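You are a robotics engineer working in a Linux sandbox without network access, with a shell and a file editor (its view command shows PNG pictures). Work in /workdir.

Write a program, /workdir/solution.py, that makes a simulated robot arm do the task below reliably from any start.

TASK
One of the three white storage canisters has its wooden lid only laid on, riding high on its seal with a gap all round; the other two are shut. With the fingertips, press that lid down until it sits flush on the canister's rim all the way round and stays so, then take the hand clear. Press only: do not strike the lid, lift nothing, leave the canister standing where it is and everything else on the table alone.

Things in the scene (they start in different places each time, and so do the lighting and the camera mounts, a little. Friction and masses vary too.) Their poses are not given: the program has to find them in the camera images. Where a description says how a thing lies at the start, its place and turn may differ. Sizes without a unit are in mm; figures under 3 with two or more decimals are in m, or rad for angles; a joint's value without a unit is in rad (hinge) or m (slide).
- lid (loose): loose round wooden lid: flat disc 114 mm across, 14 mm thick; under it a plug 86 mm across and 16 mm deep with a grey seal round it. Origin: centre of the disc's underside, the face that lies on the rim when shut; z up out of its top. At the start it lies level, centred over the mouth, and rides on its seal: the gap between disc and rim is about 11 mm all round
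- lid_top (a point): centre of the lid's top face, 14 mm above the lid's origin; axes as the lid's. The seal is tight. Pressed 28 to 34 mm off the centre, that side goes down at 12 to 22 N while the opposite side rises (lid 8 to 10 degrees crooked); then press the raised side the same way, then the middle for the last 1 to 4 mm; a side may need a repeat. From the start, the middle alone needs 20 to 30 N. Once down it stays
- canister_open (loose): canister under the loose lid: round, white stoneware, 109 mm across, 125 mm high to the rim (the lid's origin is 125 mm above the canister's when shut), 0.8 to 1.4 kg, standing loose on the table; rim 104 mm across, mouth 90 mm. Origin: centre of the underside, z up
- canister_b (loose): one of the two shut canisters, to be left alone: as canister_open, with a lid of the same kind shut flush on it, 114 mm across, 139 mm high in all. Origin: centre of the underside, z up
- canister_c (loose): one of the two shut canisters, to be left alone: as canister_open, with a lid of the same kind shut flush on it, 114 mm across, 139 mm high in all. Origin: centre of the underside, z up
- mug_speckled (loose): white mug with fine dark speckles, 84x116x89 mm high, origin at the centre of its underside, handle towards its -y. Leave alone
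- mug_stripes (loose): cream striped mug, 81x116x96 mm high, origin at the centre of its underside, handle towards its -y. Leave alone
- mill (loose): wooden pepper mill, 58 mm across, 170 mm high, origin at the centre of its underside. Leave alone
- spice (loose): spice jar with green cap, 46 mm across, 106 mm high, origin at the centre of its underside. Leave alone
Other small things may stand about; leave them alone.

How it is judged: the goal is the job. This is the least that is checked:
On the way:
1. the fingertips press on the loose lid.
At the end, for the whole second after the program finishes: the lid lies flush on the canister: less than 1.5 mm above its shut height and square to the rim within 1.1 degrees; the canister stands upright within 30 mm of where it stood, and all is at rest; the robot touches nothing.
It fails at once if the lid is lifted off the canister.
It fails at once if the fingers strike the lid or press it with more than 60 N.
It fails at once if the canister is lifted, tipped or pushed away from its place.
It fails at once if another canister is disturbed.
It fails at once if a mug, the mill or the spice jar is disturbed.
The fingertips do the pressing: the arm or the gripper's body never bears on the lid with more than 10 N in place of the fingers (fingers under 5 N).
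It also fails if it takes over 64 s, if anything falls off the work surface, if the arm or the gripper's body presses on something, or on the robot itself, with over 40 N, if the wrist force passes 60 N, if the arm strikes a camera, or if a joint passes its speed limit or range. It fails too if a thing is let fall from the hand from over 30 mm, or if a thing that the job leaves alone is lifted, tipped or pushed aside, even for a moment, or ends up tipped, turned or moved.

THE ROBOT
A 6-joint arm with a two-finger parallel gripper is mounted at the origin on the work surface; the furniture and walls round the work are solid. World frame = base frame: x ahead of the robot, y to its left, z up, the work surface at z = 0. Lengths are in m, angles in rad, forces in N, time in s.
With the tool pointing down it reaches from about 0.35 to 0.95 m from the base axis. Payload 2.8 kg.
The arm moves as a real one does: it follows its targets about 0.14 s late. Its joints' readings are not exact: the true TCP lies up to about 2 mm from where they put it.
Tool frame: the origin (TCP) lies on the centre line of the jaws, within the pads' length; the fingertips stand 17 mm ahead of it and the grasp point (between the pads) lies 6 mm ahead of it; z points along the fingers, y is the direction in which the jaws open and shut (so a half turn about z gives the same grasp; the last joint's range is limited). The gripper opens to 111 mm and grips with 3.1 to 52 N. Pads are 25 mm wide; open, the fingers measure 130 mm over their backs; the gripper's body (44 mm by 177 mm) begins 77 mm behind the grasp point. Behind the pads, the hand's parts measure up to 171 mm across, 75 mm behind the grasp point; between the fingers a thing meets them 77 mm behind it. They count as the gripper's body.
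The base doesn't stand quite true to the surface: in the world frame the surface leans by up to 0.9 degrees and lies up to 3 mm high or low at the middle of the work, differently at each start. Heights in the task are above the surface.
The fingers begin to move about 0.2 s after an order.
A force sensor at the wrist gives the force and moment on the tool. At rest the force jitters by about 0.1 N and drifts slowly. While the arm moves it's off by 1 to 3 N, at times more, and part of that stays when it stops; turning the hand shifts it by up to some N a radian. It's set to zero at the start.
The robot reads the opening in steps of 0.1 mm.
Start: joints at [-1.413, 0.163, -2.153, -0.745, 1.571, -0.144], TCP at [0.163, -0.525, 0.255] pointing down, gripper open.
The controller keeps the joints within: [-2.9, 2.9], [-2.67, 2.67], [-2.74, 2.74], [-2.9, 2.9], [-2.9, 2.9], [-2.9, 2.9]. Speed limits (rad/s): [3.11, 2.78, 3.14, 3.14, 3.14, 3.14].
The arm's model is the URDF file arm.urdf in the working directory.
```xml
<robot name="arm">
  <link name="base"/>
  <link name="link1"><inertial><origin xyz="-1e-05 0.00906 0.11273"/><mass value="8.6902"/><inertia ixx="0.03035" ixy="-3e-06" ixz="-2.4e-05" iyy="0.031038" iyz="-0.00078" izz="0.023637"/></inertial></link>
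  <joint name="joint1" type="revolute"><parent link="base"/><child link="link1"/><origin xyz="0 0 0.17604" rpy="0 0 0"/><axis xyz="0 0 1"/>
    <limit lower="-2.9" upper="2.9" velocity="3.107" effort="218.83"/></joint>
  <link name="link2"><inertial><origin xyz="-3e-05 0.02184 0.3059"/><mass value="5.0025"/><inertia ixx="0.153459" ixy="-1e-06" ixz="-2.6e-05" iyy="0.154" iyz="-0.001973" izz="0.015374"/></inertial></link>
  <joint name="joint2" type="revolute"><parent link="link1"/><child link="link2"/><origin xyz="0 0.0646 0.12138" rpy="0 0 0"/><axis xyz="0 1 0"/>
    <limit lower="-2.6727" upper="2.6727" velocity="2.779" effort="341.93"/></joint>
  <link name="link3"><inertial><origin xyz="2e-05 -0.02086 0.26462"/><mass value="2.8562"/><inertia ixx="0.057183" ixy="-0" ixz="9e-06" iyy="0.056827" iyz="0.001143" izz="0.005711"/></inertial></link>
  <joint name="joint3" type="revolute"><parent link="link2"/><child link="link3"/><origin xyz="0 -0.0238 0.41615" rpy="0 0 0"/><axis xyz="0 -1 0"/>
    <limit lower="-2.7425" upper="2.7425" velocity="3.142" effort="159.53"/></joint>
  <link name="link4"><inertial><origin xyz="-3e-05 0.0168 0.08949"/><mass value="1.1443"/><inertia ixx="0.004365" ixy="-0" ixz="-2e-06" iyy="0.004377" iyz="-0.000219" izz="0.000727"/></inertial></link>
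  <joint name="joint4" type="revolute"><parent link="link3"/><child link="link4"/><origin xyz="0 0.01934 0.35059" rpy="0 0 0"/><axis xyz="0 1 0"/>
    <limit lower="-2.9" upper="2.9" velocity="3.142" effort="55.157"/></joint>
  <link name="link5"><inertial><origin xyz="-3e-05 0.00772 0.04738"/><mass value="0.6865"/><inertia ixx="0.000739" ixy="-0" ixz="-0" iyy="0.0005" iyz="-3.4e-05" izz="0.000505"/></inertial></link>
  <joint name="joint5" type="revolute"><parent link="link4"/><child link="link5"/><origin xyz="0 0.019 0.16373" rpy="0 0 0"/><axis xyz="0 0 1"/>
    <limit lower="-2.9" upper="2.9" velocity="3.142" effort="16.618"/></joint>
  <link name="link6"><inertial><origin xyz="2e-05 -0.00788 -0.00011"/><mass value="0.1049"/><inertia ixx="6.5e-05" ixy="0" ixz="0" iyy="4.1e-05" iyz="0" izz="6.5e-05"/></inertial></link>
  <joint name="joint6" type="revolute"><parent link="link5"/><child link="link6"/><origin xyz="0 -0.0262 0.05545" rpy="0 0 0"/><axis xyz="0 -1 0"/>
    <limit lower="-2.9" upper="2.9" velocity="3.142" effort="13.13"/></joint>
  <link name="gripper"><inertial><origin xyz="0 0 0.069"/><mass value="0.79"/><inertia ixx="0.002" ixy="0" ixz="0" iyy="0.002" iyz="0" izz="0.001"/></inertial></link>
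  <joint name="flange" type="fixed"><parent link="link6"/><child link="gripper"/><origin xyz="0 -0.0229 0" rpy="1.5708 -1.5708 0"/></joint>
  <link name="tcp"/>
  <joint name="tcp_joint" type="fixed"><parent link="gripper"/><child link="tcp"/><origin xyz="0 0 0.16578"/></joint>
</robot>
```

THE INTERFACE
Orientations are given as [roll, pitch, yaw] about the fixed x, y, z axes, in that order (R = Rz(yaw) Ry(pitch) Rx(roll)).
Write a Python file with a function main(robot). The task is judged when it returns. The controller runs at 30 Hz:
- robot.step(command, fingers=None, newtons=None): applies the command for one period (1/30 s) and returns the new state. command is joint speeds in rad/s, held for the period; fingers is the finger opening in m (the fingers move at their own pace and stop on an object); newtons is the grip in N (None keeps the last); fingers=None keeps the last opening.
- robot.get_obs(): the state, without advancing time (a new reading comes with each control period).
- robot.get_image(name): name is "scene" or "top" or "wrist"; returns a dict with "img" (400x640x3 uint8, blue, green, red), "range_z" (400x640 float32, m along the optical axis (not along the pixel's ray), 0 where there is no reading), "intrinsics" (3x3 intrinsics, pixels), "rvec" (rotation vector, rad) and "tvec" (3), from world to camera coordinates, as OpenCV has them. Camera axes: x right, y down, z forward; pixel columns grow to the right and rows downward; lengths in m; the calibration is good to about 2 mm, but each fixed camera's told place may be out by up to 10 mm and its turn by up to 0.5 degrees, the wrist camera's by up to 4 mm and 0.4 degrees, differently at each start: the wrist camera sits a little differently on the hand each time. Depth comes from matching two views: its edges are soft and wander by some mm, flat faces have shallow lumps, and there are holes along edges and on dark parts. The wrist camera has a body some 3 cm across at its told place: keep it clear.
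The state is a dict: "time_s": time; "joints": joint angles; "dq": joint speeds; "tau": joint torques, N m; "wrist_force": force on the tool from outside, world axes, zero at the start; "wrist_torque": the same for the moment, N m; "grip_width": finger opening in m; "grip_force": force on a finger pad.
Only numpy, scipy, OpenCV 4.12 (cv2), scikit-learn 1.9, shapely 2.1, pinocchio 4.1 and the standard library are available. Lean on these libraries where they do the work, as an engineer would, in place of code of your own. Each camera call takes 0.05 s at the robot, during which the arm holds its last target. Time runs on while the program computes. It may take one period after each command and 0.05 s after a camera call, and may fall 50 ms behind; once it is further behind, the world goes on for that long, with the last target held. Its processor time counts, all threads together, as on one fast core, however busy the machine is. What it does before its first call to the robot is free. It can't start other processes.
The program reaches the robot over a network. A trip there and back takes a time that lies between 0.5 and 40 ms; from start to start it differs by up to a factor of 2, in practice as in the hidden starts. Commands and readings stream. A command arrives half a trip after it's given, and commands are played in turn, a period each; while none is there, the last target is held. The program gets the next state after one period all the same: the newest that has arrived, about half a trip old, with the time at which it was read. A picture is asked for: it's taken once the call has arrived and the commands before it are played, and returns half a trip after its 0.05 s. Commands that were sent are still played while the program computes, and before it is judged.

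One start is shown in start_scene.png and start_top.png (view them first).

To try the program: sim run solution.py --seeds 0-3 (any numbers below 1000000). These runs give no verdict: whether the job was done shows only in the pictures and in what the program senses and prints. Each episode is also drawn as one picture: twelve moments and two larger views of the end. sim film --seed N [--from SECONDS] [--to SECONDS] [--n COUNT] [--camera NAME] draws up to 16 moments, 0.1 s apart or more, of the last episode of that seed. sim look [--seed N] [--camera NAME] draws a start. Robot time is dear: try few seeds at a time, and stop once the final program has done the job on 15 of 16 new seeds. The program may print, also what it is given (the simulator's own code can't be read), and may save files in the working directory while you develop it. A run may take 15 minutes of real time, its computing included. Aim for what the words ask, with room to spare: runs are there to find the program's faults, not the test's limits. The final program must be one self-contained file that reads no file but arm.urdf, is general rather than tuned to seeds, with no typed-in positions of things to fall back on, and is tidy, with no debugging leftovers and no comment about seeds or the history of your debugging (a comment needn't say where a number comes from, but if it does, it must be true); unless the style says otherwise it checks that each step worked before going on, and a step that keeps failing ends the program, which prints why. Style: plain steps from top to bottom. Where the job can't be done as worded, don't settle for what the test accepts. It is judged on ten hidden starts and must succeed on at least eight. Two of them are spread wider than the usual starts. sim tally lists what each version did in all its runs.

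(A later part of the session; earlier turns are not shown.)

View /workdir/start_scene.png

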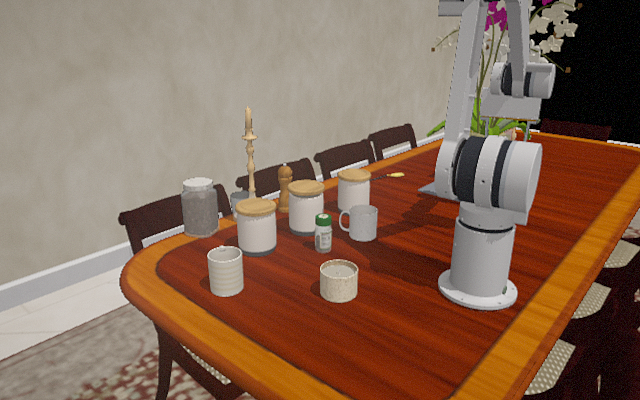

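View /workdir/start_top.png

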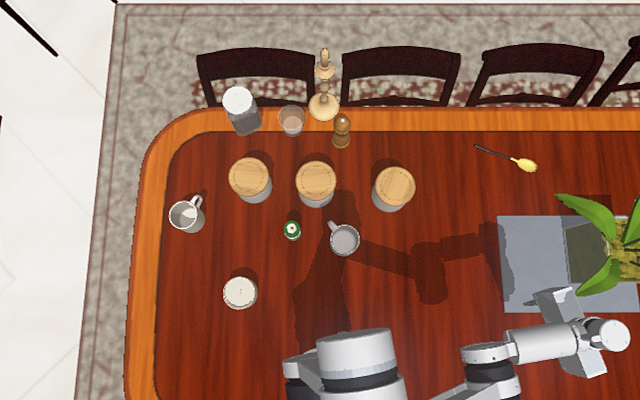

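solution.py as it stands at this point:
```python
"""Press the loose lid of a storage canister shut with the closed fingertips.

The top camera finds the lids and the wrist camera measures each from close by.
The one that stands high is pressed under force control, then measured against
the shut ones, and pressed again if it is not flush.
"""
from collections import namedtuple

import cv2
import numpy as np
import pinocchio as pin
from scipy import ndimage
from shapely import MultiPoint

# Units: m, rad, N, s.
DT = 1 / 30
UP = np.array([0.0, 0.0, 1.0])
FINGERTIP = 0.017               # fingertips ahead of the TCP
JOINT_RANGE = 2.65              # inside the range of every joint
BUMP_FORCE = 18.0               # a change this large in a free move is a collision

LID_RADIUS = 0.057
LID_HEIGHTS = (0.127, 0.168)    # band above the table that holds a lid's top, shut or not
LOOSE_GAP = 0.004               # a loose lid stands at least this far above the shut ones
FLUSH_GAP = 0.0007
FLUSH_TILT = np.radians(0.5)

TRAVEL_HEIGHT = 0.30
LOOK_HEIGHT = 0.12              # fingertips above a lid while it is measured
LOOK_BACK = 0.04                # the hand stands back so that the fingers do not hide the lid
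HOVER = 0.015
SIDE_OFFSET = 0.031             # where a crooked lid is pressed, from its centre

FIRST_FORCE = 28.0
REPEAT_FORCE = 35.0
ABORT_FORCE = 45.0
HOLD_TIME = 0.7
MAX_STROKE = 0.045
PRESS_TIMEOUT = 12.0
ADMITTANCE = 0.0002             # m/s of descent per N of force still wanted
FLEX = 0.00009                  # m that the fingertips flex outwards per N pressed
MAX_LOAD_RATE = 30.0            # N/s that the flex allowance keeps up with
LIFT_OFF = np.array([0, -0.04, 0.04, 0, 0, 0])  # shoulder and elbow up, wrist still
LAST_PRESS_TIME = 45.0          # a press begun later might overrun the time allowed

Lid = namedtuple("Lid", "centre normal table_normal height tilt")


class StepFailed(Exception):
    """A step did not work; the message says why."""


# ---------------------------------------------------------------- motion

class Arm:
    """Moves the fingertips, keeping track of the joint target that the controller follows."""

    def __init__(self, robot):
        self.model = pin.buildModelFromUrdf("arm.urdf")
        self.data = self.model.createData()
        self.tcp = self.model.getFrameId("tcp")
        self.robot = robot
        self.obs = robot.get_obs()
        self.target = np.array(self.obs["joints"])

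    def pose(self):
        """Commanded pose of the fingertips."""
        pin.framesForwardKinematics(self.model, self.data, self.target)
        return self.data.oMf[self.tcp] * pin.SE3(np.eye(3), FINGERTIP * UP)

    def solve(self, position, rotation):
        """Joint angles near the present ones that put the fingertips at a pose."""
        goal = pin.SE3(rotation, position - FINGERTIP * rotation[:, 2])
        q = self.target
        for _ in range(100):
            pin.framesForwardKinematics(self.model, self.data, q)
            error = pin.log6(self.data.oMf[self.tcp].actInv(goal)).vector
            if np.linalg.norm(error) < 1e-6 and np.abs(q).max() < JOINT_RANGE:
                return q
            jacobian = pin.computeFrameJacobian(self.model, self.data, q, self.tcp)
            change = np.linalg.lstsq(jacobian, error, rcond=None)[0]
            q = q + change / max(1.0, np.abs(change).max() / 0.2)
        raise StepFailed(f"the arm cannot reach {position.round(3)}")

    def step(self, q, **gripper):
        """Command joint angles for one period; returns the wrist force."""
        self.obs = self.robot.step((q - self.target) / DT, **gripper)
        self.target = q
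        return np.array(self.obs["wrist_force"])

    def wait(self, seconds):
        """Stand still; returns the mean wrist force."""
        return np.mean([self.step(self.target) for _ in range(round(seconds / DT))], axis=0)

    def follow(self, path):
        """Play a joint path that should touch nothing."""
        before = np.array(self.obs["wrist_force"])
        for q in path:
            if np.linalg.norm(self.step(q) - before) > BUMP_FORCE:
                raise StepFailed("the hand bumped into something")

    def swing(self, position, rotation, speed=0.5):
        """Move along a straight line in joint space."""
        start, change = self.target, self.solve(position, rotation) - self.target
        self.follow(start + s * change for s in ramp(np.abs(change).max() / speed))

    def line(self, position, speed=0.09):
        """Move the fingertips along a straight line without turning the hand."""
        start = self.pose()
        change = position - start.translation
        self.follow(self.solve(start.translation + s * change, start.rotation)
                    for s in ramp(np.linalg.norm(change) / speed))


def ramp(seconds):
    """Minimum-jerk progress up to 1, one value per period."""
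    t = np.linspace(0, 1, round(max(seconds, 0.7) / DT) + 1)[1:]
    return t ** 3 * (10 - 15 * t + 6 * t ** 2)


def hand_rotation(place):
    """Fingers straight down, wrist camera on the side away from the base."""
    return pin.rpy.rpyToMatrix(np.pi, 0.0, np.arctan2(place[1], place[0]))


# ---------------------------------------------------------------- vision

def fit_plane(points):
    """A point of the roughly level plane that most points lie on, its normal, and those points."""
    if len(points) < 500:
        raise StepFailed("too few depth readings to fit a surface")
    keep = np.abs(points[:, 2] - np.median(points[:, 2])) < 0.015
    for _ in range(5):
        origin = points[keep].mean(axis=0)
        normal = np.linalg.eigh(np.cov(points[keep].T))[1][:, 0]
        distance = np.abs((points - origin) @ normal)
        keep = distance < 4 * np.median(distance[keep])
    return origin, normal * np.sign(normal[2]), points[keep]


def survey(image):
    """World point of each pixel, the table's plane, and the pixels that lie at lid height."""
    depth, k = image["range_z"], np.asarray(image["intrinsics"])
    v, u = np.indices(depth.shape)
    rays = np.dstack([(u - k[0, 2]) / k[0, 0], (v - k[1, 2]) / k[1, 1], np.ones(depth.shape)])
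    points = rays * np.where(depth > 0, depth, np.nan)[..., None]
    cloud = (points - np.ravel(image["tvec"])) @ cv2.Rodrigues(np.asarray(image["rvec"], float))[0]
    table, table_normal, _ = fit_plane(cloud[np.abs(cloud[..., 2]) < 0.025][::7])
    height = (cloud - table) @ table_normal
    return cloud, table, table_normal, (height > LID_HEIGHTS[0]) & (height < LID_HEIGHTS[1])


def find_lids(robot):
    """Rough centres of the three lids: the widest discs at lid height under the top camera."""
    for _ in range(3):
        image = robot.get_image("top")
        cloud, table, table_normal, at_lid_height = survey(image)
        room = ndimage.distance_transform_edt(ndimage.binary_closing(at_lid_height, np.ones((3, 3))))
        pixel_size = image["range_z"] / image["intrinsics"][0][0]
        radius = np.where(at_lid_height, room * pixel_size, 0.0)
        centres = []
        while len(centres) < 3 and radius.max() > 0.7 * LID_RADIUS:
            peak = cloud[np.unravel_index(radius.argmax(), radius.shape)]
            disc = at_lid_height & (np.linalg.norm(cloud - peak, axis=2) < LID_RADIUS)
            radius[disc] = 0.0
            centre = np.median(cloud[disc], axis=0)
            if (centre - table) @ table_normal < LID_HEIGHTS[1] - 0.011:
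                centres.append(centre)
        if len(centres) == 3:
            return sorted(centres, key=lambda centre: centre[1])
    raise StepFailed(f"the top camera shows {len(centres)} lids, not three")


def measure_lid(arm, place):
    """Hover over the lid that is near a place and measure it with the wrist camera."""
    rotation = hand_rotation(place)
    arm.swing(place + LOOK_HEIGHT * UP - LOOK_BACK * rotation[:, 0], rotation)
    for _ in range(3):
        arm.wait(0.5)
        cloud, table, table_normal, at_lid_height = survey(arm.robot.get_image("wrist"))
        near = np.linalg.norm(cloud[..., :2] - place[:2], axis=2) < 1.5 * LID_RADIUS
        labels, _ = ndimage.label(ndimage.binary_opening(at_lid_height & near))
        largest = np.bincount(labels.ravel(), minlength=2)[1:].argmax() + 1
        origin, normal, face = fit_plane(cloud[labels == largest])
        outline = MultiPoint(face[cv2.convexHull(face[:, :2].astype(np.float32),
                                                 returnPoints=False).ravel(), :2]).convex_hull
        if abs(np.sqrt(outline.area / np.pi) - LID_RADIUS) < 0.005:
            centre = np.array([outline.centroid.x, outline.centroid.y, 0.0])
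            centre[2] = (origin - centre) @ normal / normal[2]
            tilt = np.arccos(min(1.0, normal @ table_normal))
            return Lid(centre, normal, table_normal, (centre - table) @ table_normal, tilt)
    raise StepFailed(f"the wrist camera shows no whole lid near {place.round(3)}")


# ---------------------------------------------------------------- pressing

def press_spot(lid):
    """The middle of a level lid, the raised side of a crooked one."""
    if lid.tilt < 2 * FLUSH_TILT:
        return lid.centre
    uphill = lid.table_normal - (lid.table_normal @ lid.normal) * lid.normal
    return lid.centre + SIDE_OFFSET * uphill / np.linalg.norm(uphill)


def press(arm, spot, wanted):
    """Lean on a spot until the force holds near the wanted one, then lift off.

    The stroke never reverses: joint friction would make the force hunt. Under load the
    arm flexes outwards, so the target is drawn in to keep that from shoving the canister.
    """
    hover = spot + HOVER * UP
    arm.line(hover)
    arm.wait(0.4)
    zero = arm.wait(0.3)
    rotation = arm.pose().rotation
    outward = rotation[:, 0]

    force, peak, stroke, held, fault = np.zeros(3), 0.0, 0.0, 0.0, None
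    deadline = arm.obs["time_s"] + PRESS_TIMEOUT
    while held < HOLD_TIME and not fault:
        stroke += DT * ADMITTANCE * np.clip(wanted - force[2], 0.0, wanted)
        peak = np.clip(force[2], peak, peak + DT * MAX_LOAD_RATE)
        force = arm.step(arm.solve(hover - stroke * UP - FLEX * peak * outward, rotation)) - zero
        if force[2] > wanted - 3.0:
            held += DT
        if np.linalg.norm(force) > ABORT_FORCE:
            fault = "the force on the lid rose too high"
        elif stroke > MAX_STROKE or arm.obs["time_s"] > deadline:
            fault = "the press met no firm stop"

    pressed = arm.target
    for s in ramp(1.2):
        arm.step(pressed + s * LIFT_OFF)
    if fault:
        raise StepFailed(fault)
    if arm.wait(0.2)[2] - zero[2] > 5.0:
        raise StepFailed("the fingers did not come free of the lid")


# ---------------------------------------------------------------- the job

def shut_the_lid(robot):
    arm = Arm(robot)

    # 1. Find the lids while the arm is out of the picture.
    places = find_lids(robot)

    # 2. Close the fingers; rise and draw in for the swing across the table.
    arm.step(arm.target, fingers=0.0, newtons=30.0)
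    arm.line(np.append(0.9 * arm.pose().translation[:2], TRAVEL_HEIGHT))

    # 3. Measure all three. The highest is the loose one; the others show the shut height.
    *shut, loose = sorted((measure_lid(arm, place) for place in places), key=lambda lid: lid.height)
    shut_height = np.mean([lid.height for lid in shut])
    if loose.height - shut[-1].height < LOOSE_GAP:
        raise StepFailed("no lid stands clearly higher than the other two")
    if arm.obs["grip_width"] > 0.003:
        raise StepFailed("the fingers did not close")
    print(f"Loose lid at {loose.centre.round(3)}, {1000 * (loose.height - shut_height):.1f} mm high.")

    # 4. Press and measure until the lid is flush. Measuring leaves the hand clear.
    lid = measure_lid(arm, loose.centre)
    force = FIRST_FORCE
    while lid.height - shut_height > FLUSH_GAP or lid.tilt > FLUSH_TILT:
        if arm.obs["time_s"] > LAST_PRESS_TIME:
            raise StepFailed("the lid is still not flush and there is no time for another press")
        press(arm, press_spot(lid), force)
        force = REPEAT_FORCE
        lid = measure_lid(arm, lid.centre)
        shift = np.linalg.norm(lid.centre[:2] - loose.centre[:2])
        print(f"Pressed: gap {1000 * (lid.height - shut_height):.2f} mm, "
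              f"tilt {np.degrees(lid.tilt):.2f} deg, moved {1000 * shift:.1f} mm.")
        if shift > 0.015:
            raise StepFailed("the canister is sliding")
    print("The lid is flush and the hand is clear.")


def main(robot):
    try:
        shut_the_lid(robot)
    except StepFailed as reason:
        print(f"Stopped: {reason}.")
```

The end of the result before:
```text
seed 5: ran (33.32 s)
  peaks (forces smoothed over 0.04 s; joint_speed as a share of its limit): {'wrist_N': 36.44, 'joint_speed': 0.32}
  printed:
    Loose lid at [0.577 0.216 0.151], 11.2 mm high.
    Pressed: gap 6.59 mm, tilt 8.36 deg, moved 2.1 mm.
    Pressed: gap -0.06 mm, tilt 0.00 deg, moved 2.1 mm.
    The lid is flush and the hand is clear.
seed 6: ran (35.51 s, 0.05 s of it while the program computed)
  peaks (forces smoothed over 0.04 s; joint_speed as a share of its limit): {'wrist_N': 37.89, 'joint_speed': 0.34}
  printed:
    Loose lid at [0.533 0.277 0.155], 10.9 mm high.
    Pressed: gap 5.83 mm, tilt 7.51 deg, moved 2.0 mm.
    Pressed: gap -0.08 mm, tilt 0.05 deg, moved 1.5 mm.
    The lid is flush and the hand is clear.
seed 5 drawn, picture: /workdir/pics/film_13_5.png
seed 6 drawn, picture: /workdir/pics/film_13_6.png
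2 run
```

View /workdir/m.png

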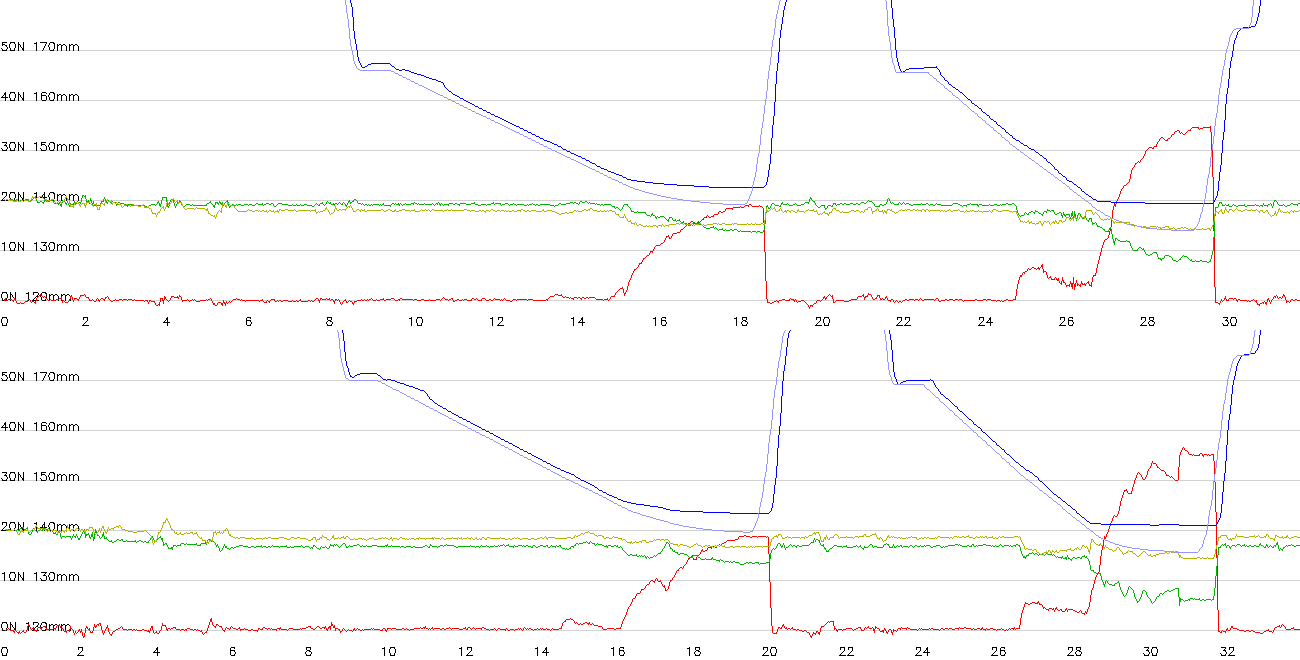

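```bash
cd /workdir; python3 - <<'E'
s=open('solution.py').read()
s=s.replace("FIRST_FORCE = 28.0\nREPEAT_FORCE = 35.0\n","FIRST_FORCE = 28.0\nREPEAT_FORCE = 35.0\nSIDE_FORCE = 25.0               # lower, as a press off the centre could tip the canister\n")
s=s.replace('''def press_spot(lid):
    """The middle of a level lid, the raised side of a crooked one."""
    if lid.tilt < 2 * FLUSH_TILT:
        return lid.centre
''','''def raised_side(lid):
    """The spot to press on a crooked lid."""
''')
s=s.replace('''        press(arm, press_spot(lid), force)
        force = REPEAT_FORCE
''','''        if lid.tilt > CROOKED_TILT:
            press(arm, raised_side(lid), SIDE_FORCE)
        else:
            press(arm, lid.centre, force)
            force = REPEAT_FORCE
''')
s=s.replace("FLUSH_TILT = np.radians(0.5)\n","FLUSH_TILT = np.radians(0.5)\nCROOKED_TILT = np.radians(2.0)\nMAX_SHIFT = 0.015               # how far the canister may slide before the job is given up\n").replace("shift > 0.015","shift > MAX_SHIFT")
s=s.replace("LOOSE_GAP =","MAX_CENTRE_HEIGHT = 0.157       # a disc higher than this is not one of the lids\nLOOSE_GAP =",1).replace("LID_HEIGHTS[1] - 0.011","MAX_CENTRE_HEIGHT")
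s=s.replace('''MultiPoint(face[cv2.convexHull(face[:, :2].astype(np.float32),
                                                 returnPoints=False).ravel(), :2]).convex_hull''','''Polygon(cv2.convexHull(face[:, :2].astype(np.float32))[:, 0])''').replace("import MultiPoint","import Polygon")
s=s.replace("ADMITTANCE = 0.0002             #","ADMITTANCE = 0.0002             #")
open('solution.py','w').write(s)
E
sed -n 15,50p solution.py; sim run solution.py --seeds 100-107
```

```text
# Units: m, rad, N, s.
DT = 1 / 30
UP = np.array([0.0, 0.0, 1.0])
FINGERTIP = 0.017               # fingertips ahead of the TCP
JOINT_RANGE = 2.65              # inside the range of every joint
BUMP_FORCE = 18.0               # a change this large in a free move is a collision

LID_RADIUS = 0.057
LID_HEIGHTS = (0.127, 0.168)    # band above the table that holds a lid's top, shut or not
MAX_CENTRE_HEIGHT = 0.157       # a disc higher than this is not one of the lids
LOOSE_GAP = 0.004               # a loose lid stands at least this far above the shut ones
FLUSH_GAP = 0.0007
FLUSH_TILT = np.radians(0.5)
CROOKED_TILT = np.radians(2.0)
MAX_SHIFT = 0.015               # how far the canister may slide before the job is given up

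TRAVEL_HEIGHT = 0.30
LOOK_HEIGHT = 0.12              # fingertips above a lid while it is measured
LOOK_BACK = 0.04                # the hand stands back so that the fingers do not hide the lid
HOVER = 0.015
SIDE_OFFSET = 0.031             # where a crooked lid is pressed, from its centre

FIRST_FORCE = 28.0
REPEAT_FORCE = 35.0
SIDE_FORCE = 25.0               # lower, as a press off the centre could tip the canister
ABORT_FORCE = 45.0
HOLD_TIME = 0.7
MAX_STROKE = 0.045
PRESS_TIMEOUT = 12.0
ADMITTANCE = 0.0002             # m/s of descent per N of force still wanted
FLEX = 0.00009                  # m that the fingertips flex outwards per N pressed
MAX_LOAD_RATE = 30.0            # N/s that the flex allowance keeps up with
LIFT_OFF = np.array([0, -0.04, 0.04, 0, 0, 0])  # shoulder and elbow up, wrist still
LAST_PRESS_TIME = 45.0          # a press begun later might overrun the time allowed

Lid = namedtuple("Lid", "centre normal table_normal height tilt")
seed 100: ran (22.03 s, 0.05 s of it while the program computed)
  peaks (forces smoothed over 0.04 s; joint_speed as a share of its limit): {'wrist_N': 30.65, 'joint_speed': 0.3}
  printed:
    Loose lid at [0.511 0.299 0.149], 10.9 mm high.
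    Pressed: gap -0.11 mm, tilt 0.10 deg, moved 1.2 mm.
    The lid is flush and the hand is clear.
seed 101: ran (21.83 s, 0.05 s of it while the program computed)
  peaks (forces smoothed over 0.04 s; joint_speed as a share of its limit): {'wrist_N': 29.14, 'joint_speed': 0.3}
  printed:
    Loose lid at [0.572 0.183 0.15 ], 11.2 mm high.
    Pressed: gap -0.08 mm, tilt 0.08 deg, moved 0.5 mm.
    The lid is flush and the hand is clear.
seed 102: ran (21.3 s, 0.05 s of it while the program computed)
  peaks (forces smoothed over 0.04 s; joint_speed as a share of its limit): {'wrist_N': 28.24, 'joint_speed': 0.3}
  printed:
    Loose lid at [ 0.607 -0.163  0.142], 10.9 mm high.
    Pressed: gap -0.13 mm, tilt 0.03 deg, moved 1.0 mm.
    The lid is flush and the hand is clear.
seed 103: ran (21.67 s)
  peaks (forces smoothed over 0.04 s; joint_speed as a share of its limit): {'wrist_N': 28.13, 'joint_speed': 0.3}
  printed:
    Loose lid at [0.58  0.316 0.148], 10.8 mm high.
    Pressed: gap -0.13 mm, tilt 0.01 deg, moved 0.3 mm.
    The lid is flush and the hand is clear.
seed 104: ran (21.89 s)
  peaks (forces smoothed over 0.04 s; joint_speed as a share of its limit): {'wrist_N': 28.96, 'joint_speed': 0.3}
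  printed:
    Loose lid at [ 0.53  -0.013  0.15 ], 11.3 mm high.
    Pressed: gap -0.02 mm, tilt 0.03 deg, moved 1.5 mm.
    The lid is flush and the hand is clear.
seed 105: ran (22.94 s)
  peaks (forces smoothed over 0.04 s; joint_speed as a share of its limit): {'wrist_N': 33.51, 'joint_speed': 0.3}
  printed:
    Loose lid at [ 0.504 -0.21   0.155], 10.8 mm high.
    Pressed: gap -0.08 mm, tilt 0.02 deg, moved 0.5 mm.
    The lid is flush and the hand is clear.
seed 106: ran (21.47 s)
  peaks (forces smoothed over 0.04 s; joint_speed as a share of its limit): {'wrist_N': 29.43, 'joint_speed': 0.3}
  printed:
    Loose lid at [0.557 0.227 0.154], 10.9 mm high.
    Pressed: gap -0.06 mm, tilt 0.07 deg, moved 0.4 mm.
    The lid is flush and the hand is clear.
seed 107: ran (21.49 s)
  peaks (forces smoothed over 0.04 s; joint_speed as a share of its limit): {'wrist_N': 32.52, 'joint_speed': 0.3}
  printed:
    Loose lid at [0.45  0.261 0.148], 11.2 mm high.
    Pressed: gap -0.11 mm, tilt 0.02 deg, moved 0.1 mm.
    The lid is flush and the hand is clear.
seed 100 drawn, picture: /workdir/pics/film_21_100.png
seed 101 drawn, picture: /workdir/pics/film_21_101.png
seed 102 drawn, picture: /workdir/pics/film_21_102.png
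seed 103 drawn, picture: /workdir/pics/film_21_103.png
seed 104 drawn, picture: /workdir/pics/film_21_104.png
seed 105 drawn, picture: /workdir/pics/film_21_105.png
seed 106 drawn, picture: /workdir/pics/film_21_106.png
seed 107 drawn, picture: /workdir/pics/film_21_107.png
8 run
```

```bash
cd /workdir; sim run solution.py --seeds 108-115 | grep -v drawn; sim tally
```

View /workdir/pics/film_21_104.png

```text
seed 108: ran (20.87 s)
  peaks (forces smoothed over 0.04 s; joint_speed as a share of its limit): {'wrist_N': 29.11, 'joint_speed': 0.3}
  printed:
    Loose lid at [0.46  0.152 0.152], 11.2 mm high.
    Pressed: gap -0.08 mm, tilt 0.11 deg, moved 0.6 mm.
    The lid is flush and the hand is clear.
seed 109: ran (21.55 s)
  peaks (forces smoothed over 0.04 s; joint_speed as a share of its limit): {'wrist_N': 28.71, 'joint_speed': 0.3}
  printed:
    Loose lid at [0.454 0.305 0.15 ], 11.1 mm high.
    Pressed: gap -0.10 mm, tilt 0.08 deg, moved 0.3 mm.
    The lid is flush and the hand is clear.
seed 110: ran (21.82 s, 0.05 s of it while the program computed)
  peaks (forces smoothed over 0.04 s; joint_speed as a share of its limit): {'wrist_N': 28.78, 'joint_speed': 0.3}
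  printed:
    Loose lid at [0.475 0.255 0.153], 11.2 mm high.
    Pressed: gap -0.02 mm, tilt 0.15 deg, moved 0.5 mm.
    The lid is flush and the hand is clear.
seed 111: ran (21.45 s)
  peaks (forces smoothed over 0.04 s; joint_speed as a share of its limit): {'wrist_N': 28.8, 'joint_speed': 0.3}
  printed:
    Loose lid at [0.611 0.116 0.151], 11.3 mm high.
    Pressed: gap -0.01 mm, tilt 0.12 deg, moved 1.2 mm.
    The lid is flush and the hand is clear.
seed 112: ran (22.16 s)
  peaks (forces smoothed over 0.04 s; joint_speed as a share of its limit): {'wrist_N': 29.15, 'joint_speed': 0.3}
  printed:
    Loose lid at [0.638 0.137 0.149], 11.2 mm high.
    Pressed: gap -0.07 mm, tilt 0.02 deg, moved 0.6 mm.
    The lid is flush and the hand is clear.
seed 113: ran (22.02 s)
  peaks (forces smoothed over 0.04 s; joint_speed as a share of its limit): {'wrist_N': 28.52, 'joint_speed': 0.3}
  printed:
    Loose lid at [ 0.528 -0.272  0.152], 11.1 mm high.
    Pressed: gap -0.10 mm, tilt 0.03 deg, moved 0.2 mm.
    The lid is flush and the hand is clear.
seed 114: ran (21.73 s)
  peaks (forces smoothed over 0.04 s; joint_speed as a share of its limit): {'wrist_N': 28.87, 'joint_speed': 0.3}
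  printed:
    Loose lid at [ 0.458 -0.317  0.15 ], 10.8 mm high.
    Pressed: gap -0.09 mm, tilt 0.09 deg, moved 0.4 mm.
    The lid is flush and the hand is clear.
seed 115: ran (21.47 s, 0.06 s of it while the program computed)
  peaks (forces smoothed over 0.04 s; joint_speed as a share of its limit): {'wrist_N': 33.53, 'joint_speed': 0.3}
  printed:
    Loose lid at [ 0.511 -0.181  0.146], 10.8 mm high.
    Pressed: gap -0.14 mm, tilt 0.04 deg, moved 0.4 mm.
    The lid is flush and the hand is clear.
8 run
version 1, dev/grab.py: 3 runs, on seeds 0-2; peak wrist force 0 N, highest fall 0 mm, largest shift of a thing to be left alone 0 mm
version 2, dev/rec.py: 2 runs, on seeds 0-1; peak wrist force 39 N, highest fall 0 mm, largest shift of a thing to be left alone 2 mm
version 3, dev/rec.py: 3 runs, on seeds 2-4; peak wrist force 58 N, highest fall 0 mm, largest shift of a thing to be left alone 4 mm
version 4, dev/rec.py: 3 runs, on seeds 2-4; peak wrist force 40 N, highest fall 0 mm, largest shift of a thing to be left alone 1 mm
version 5, dev/rec.py: 2 runs, on seeds 5-6; peak wrist force 38 N, highest fall 0 mm, largest shift of a thing to be left alone 2 mm
version 6, solution.py as it stands: 16 runs, on seeds 100-115; peak wrist force 34 N, highest fall 0 mm, largest shift of a thing to be left alone 2 mm
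```

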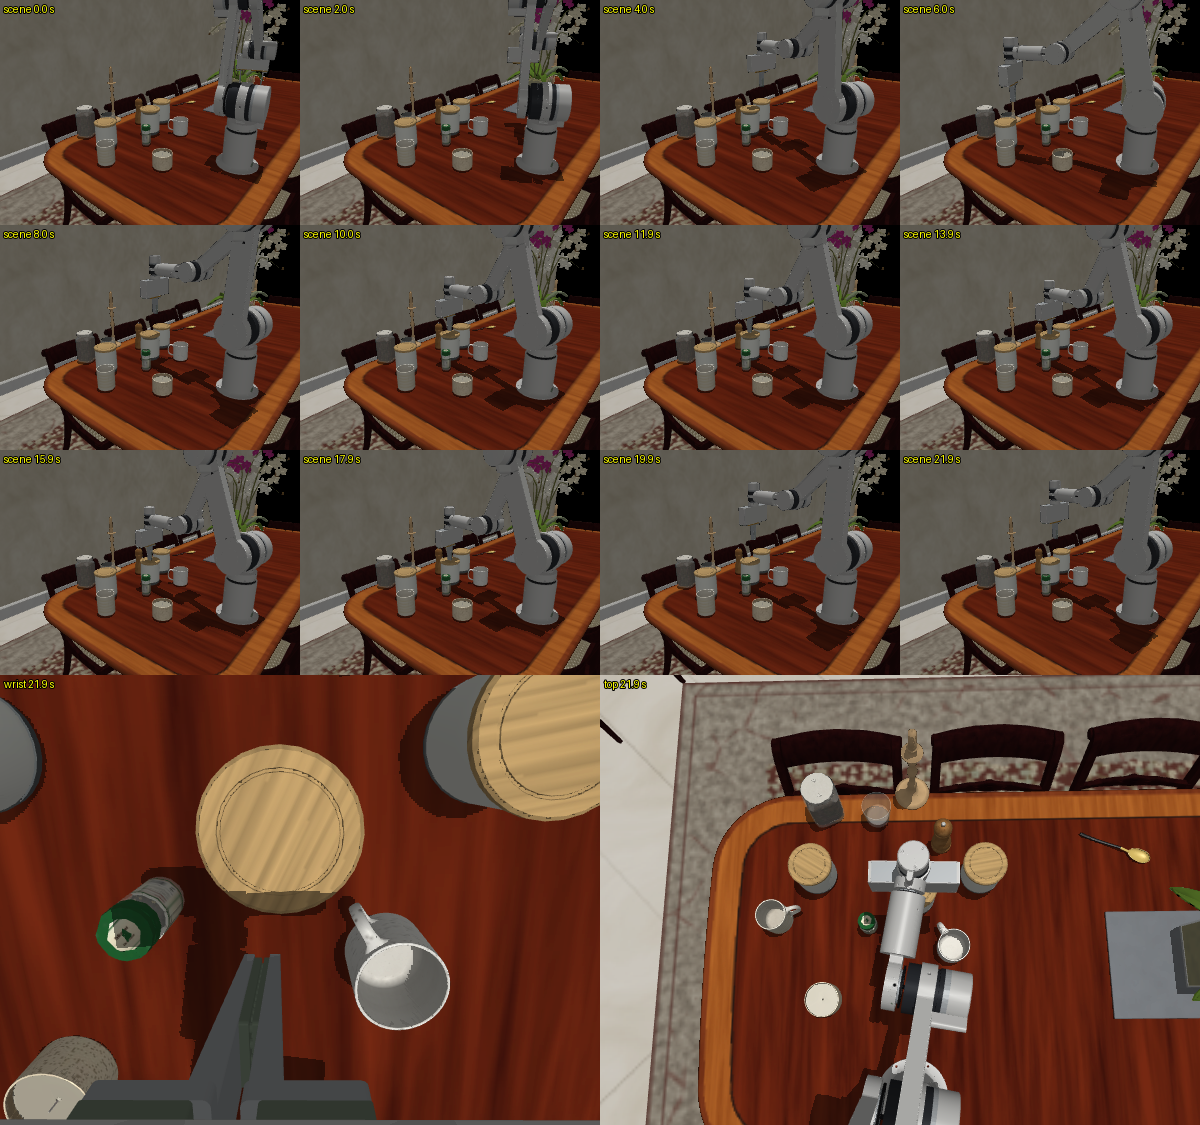

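```bash
cd /workdir; rm -rf dev m.png __pycache__; sed -n '/^def shut_the_lid/,$p' solution.py; ls
```

```text
def shut_the_lid(robot):
    arm = Arm(robot)

    # 1. Find the lids while the arm is out of the picture.
    places = find_lids(robot)

    # 2. Close the fingers; rise and draw in for the swing across the table.
    arm.step(arm.target, fingers=0.0, newtons=30.0)
    arm.line(np.append(0.9 * arm.pose().translation[:2], TRAVEL_HEIGHT))

    # 3. Measure all three. The highest is the loose one; the others show the shut height.
    *shut, loose = sorted((measure_lid(arm, place) for place in places), key=lambda lid: lid.height)
    shut_height = np.mean([lid.height for lid in shut])
    if loose.height - shut[-1].height < LOOSE_GAP:
        raise StepFailed("no lid stands clearly higher than the other two")
    if arm.obs["grip_width"] > 0.003:
        raise StepFailed("the fingers did not close")
    print(f"Loose lid at {loose.centre.round(3)}, {1000 * (loose.height - shut_height):.1f} mm high.")

    # 4. Press and measure until the lid is flush. Measuring leaves the hand clear.
    lid = measure_lid(arm, loose.centre)
    force = FIRST_FORCE
    while lid.height - shut_height > FLUSH_GAP or lid.tilt > FLUSH_TILT:
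        if arm.obs["time_s"] > LAST_PRESS_TIME:
            raise StepFailed("the lid is still not flush and there is no time for another press")
        if lid.tilt > CROOKED_TILT:
            press(arm, raised_side(lid), SIDE_FORCE)
        else:
            press(arm, lid.centre, force)
            force = REPEAT_FORCE
        lid = measure_lid(arm, lid.centre)
        shift = np.linalg.norm(lid.centre[:2] - loose.centre[:2])
        print(f"Pressed: gap {1000 * (lid.height - shut_height):.2f} mm, "
              f"tilt {np.degrees(lid.tilt):.2f} deg, moved {1000 * shift:.1f} mm.")
        if shift > MAX_SHIFT:
            raise StepFailed("the canister is sliding")
    print("The lid is flush and the hand is clear.")


def main(robot):
    try:
        shut_the_lid(robot)
    except StepFailed as reason:
        print(f"Stopped: {reason}.")
arm.urdf
pics
solution.py
start_scene.png
start_top.png
```

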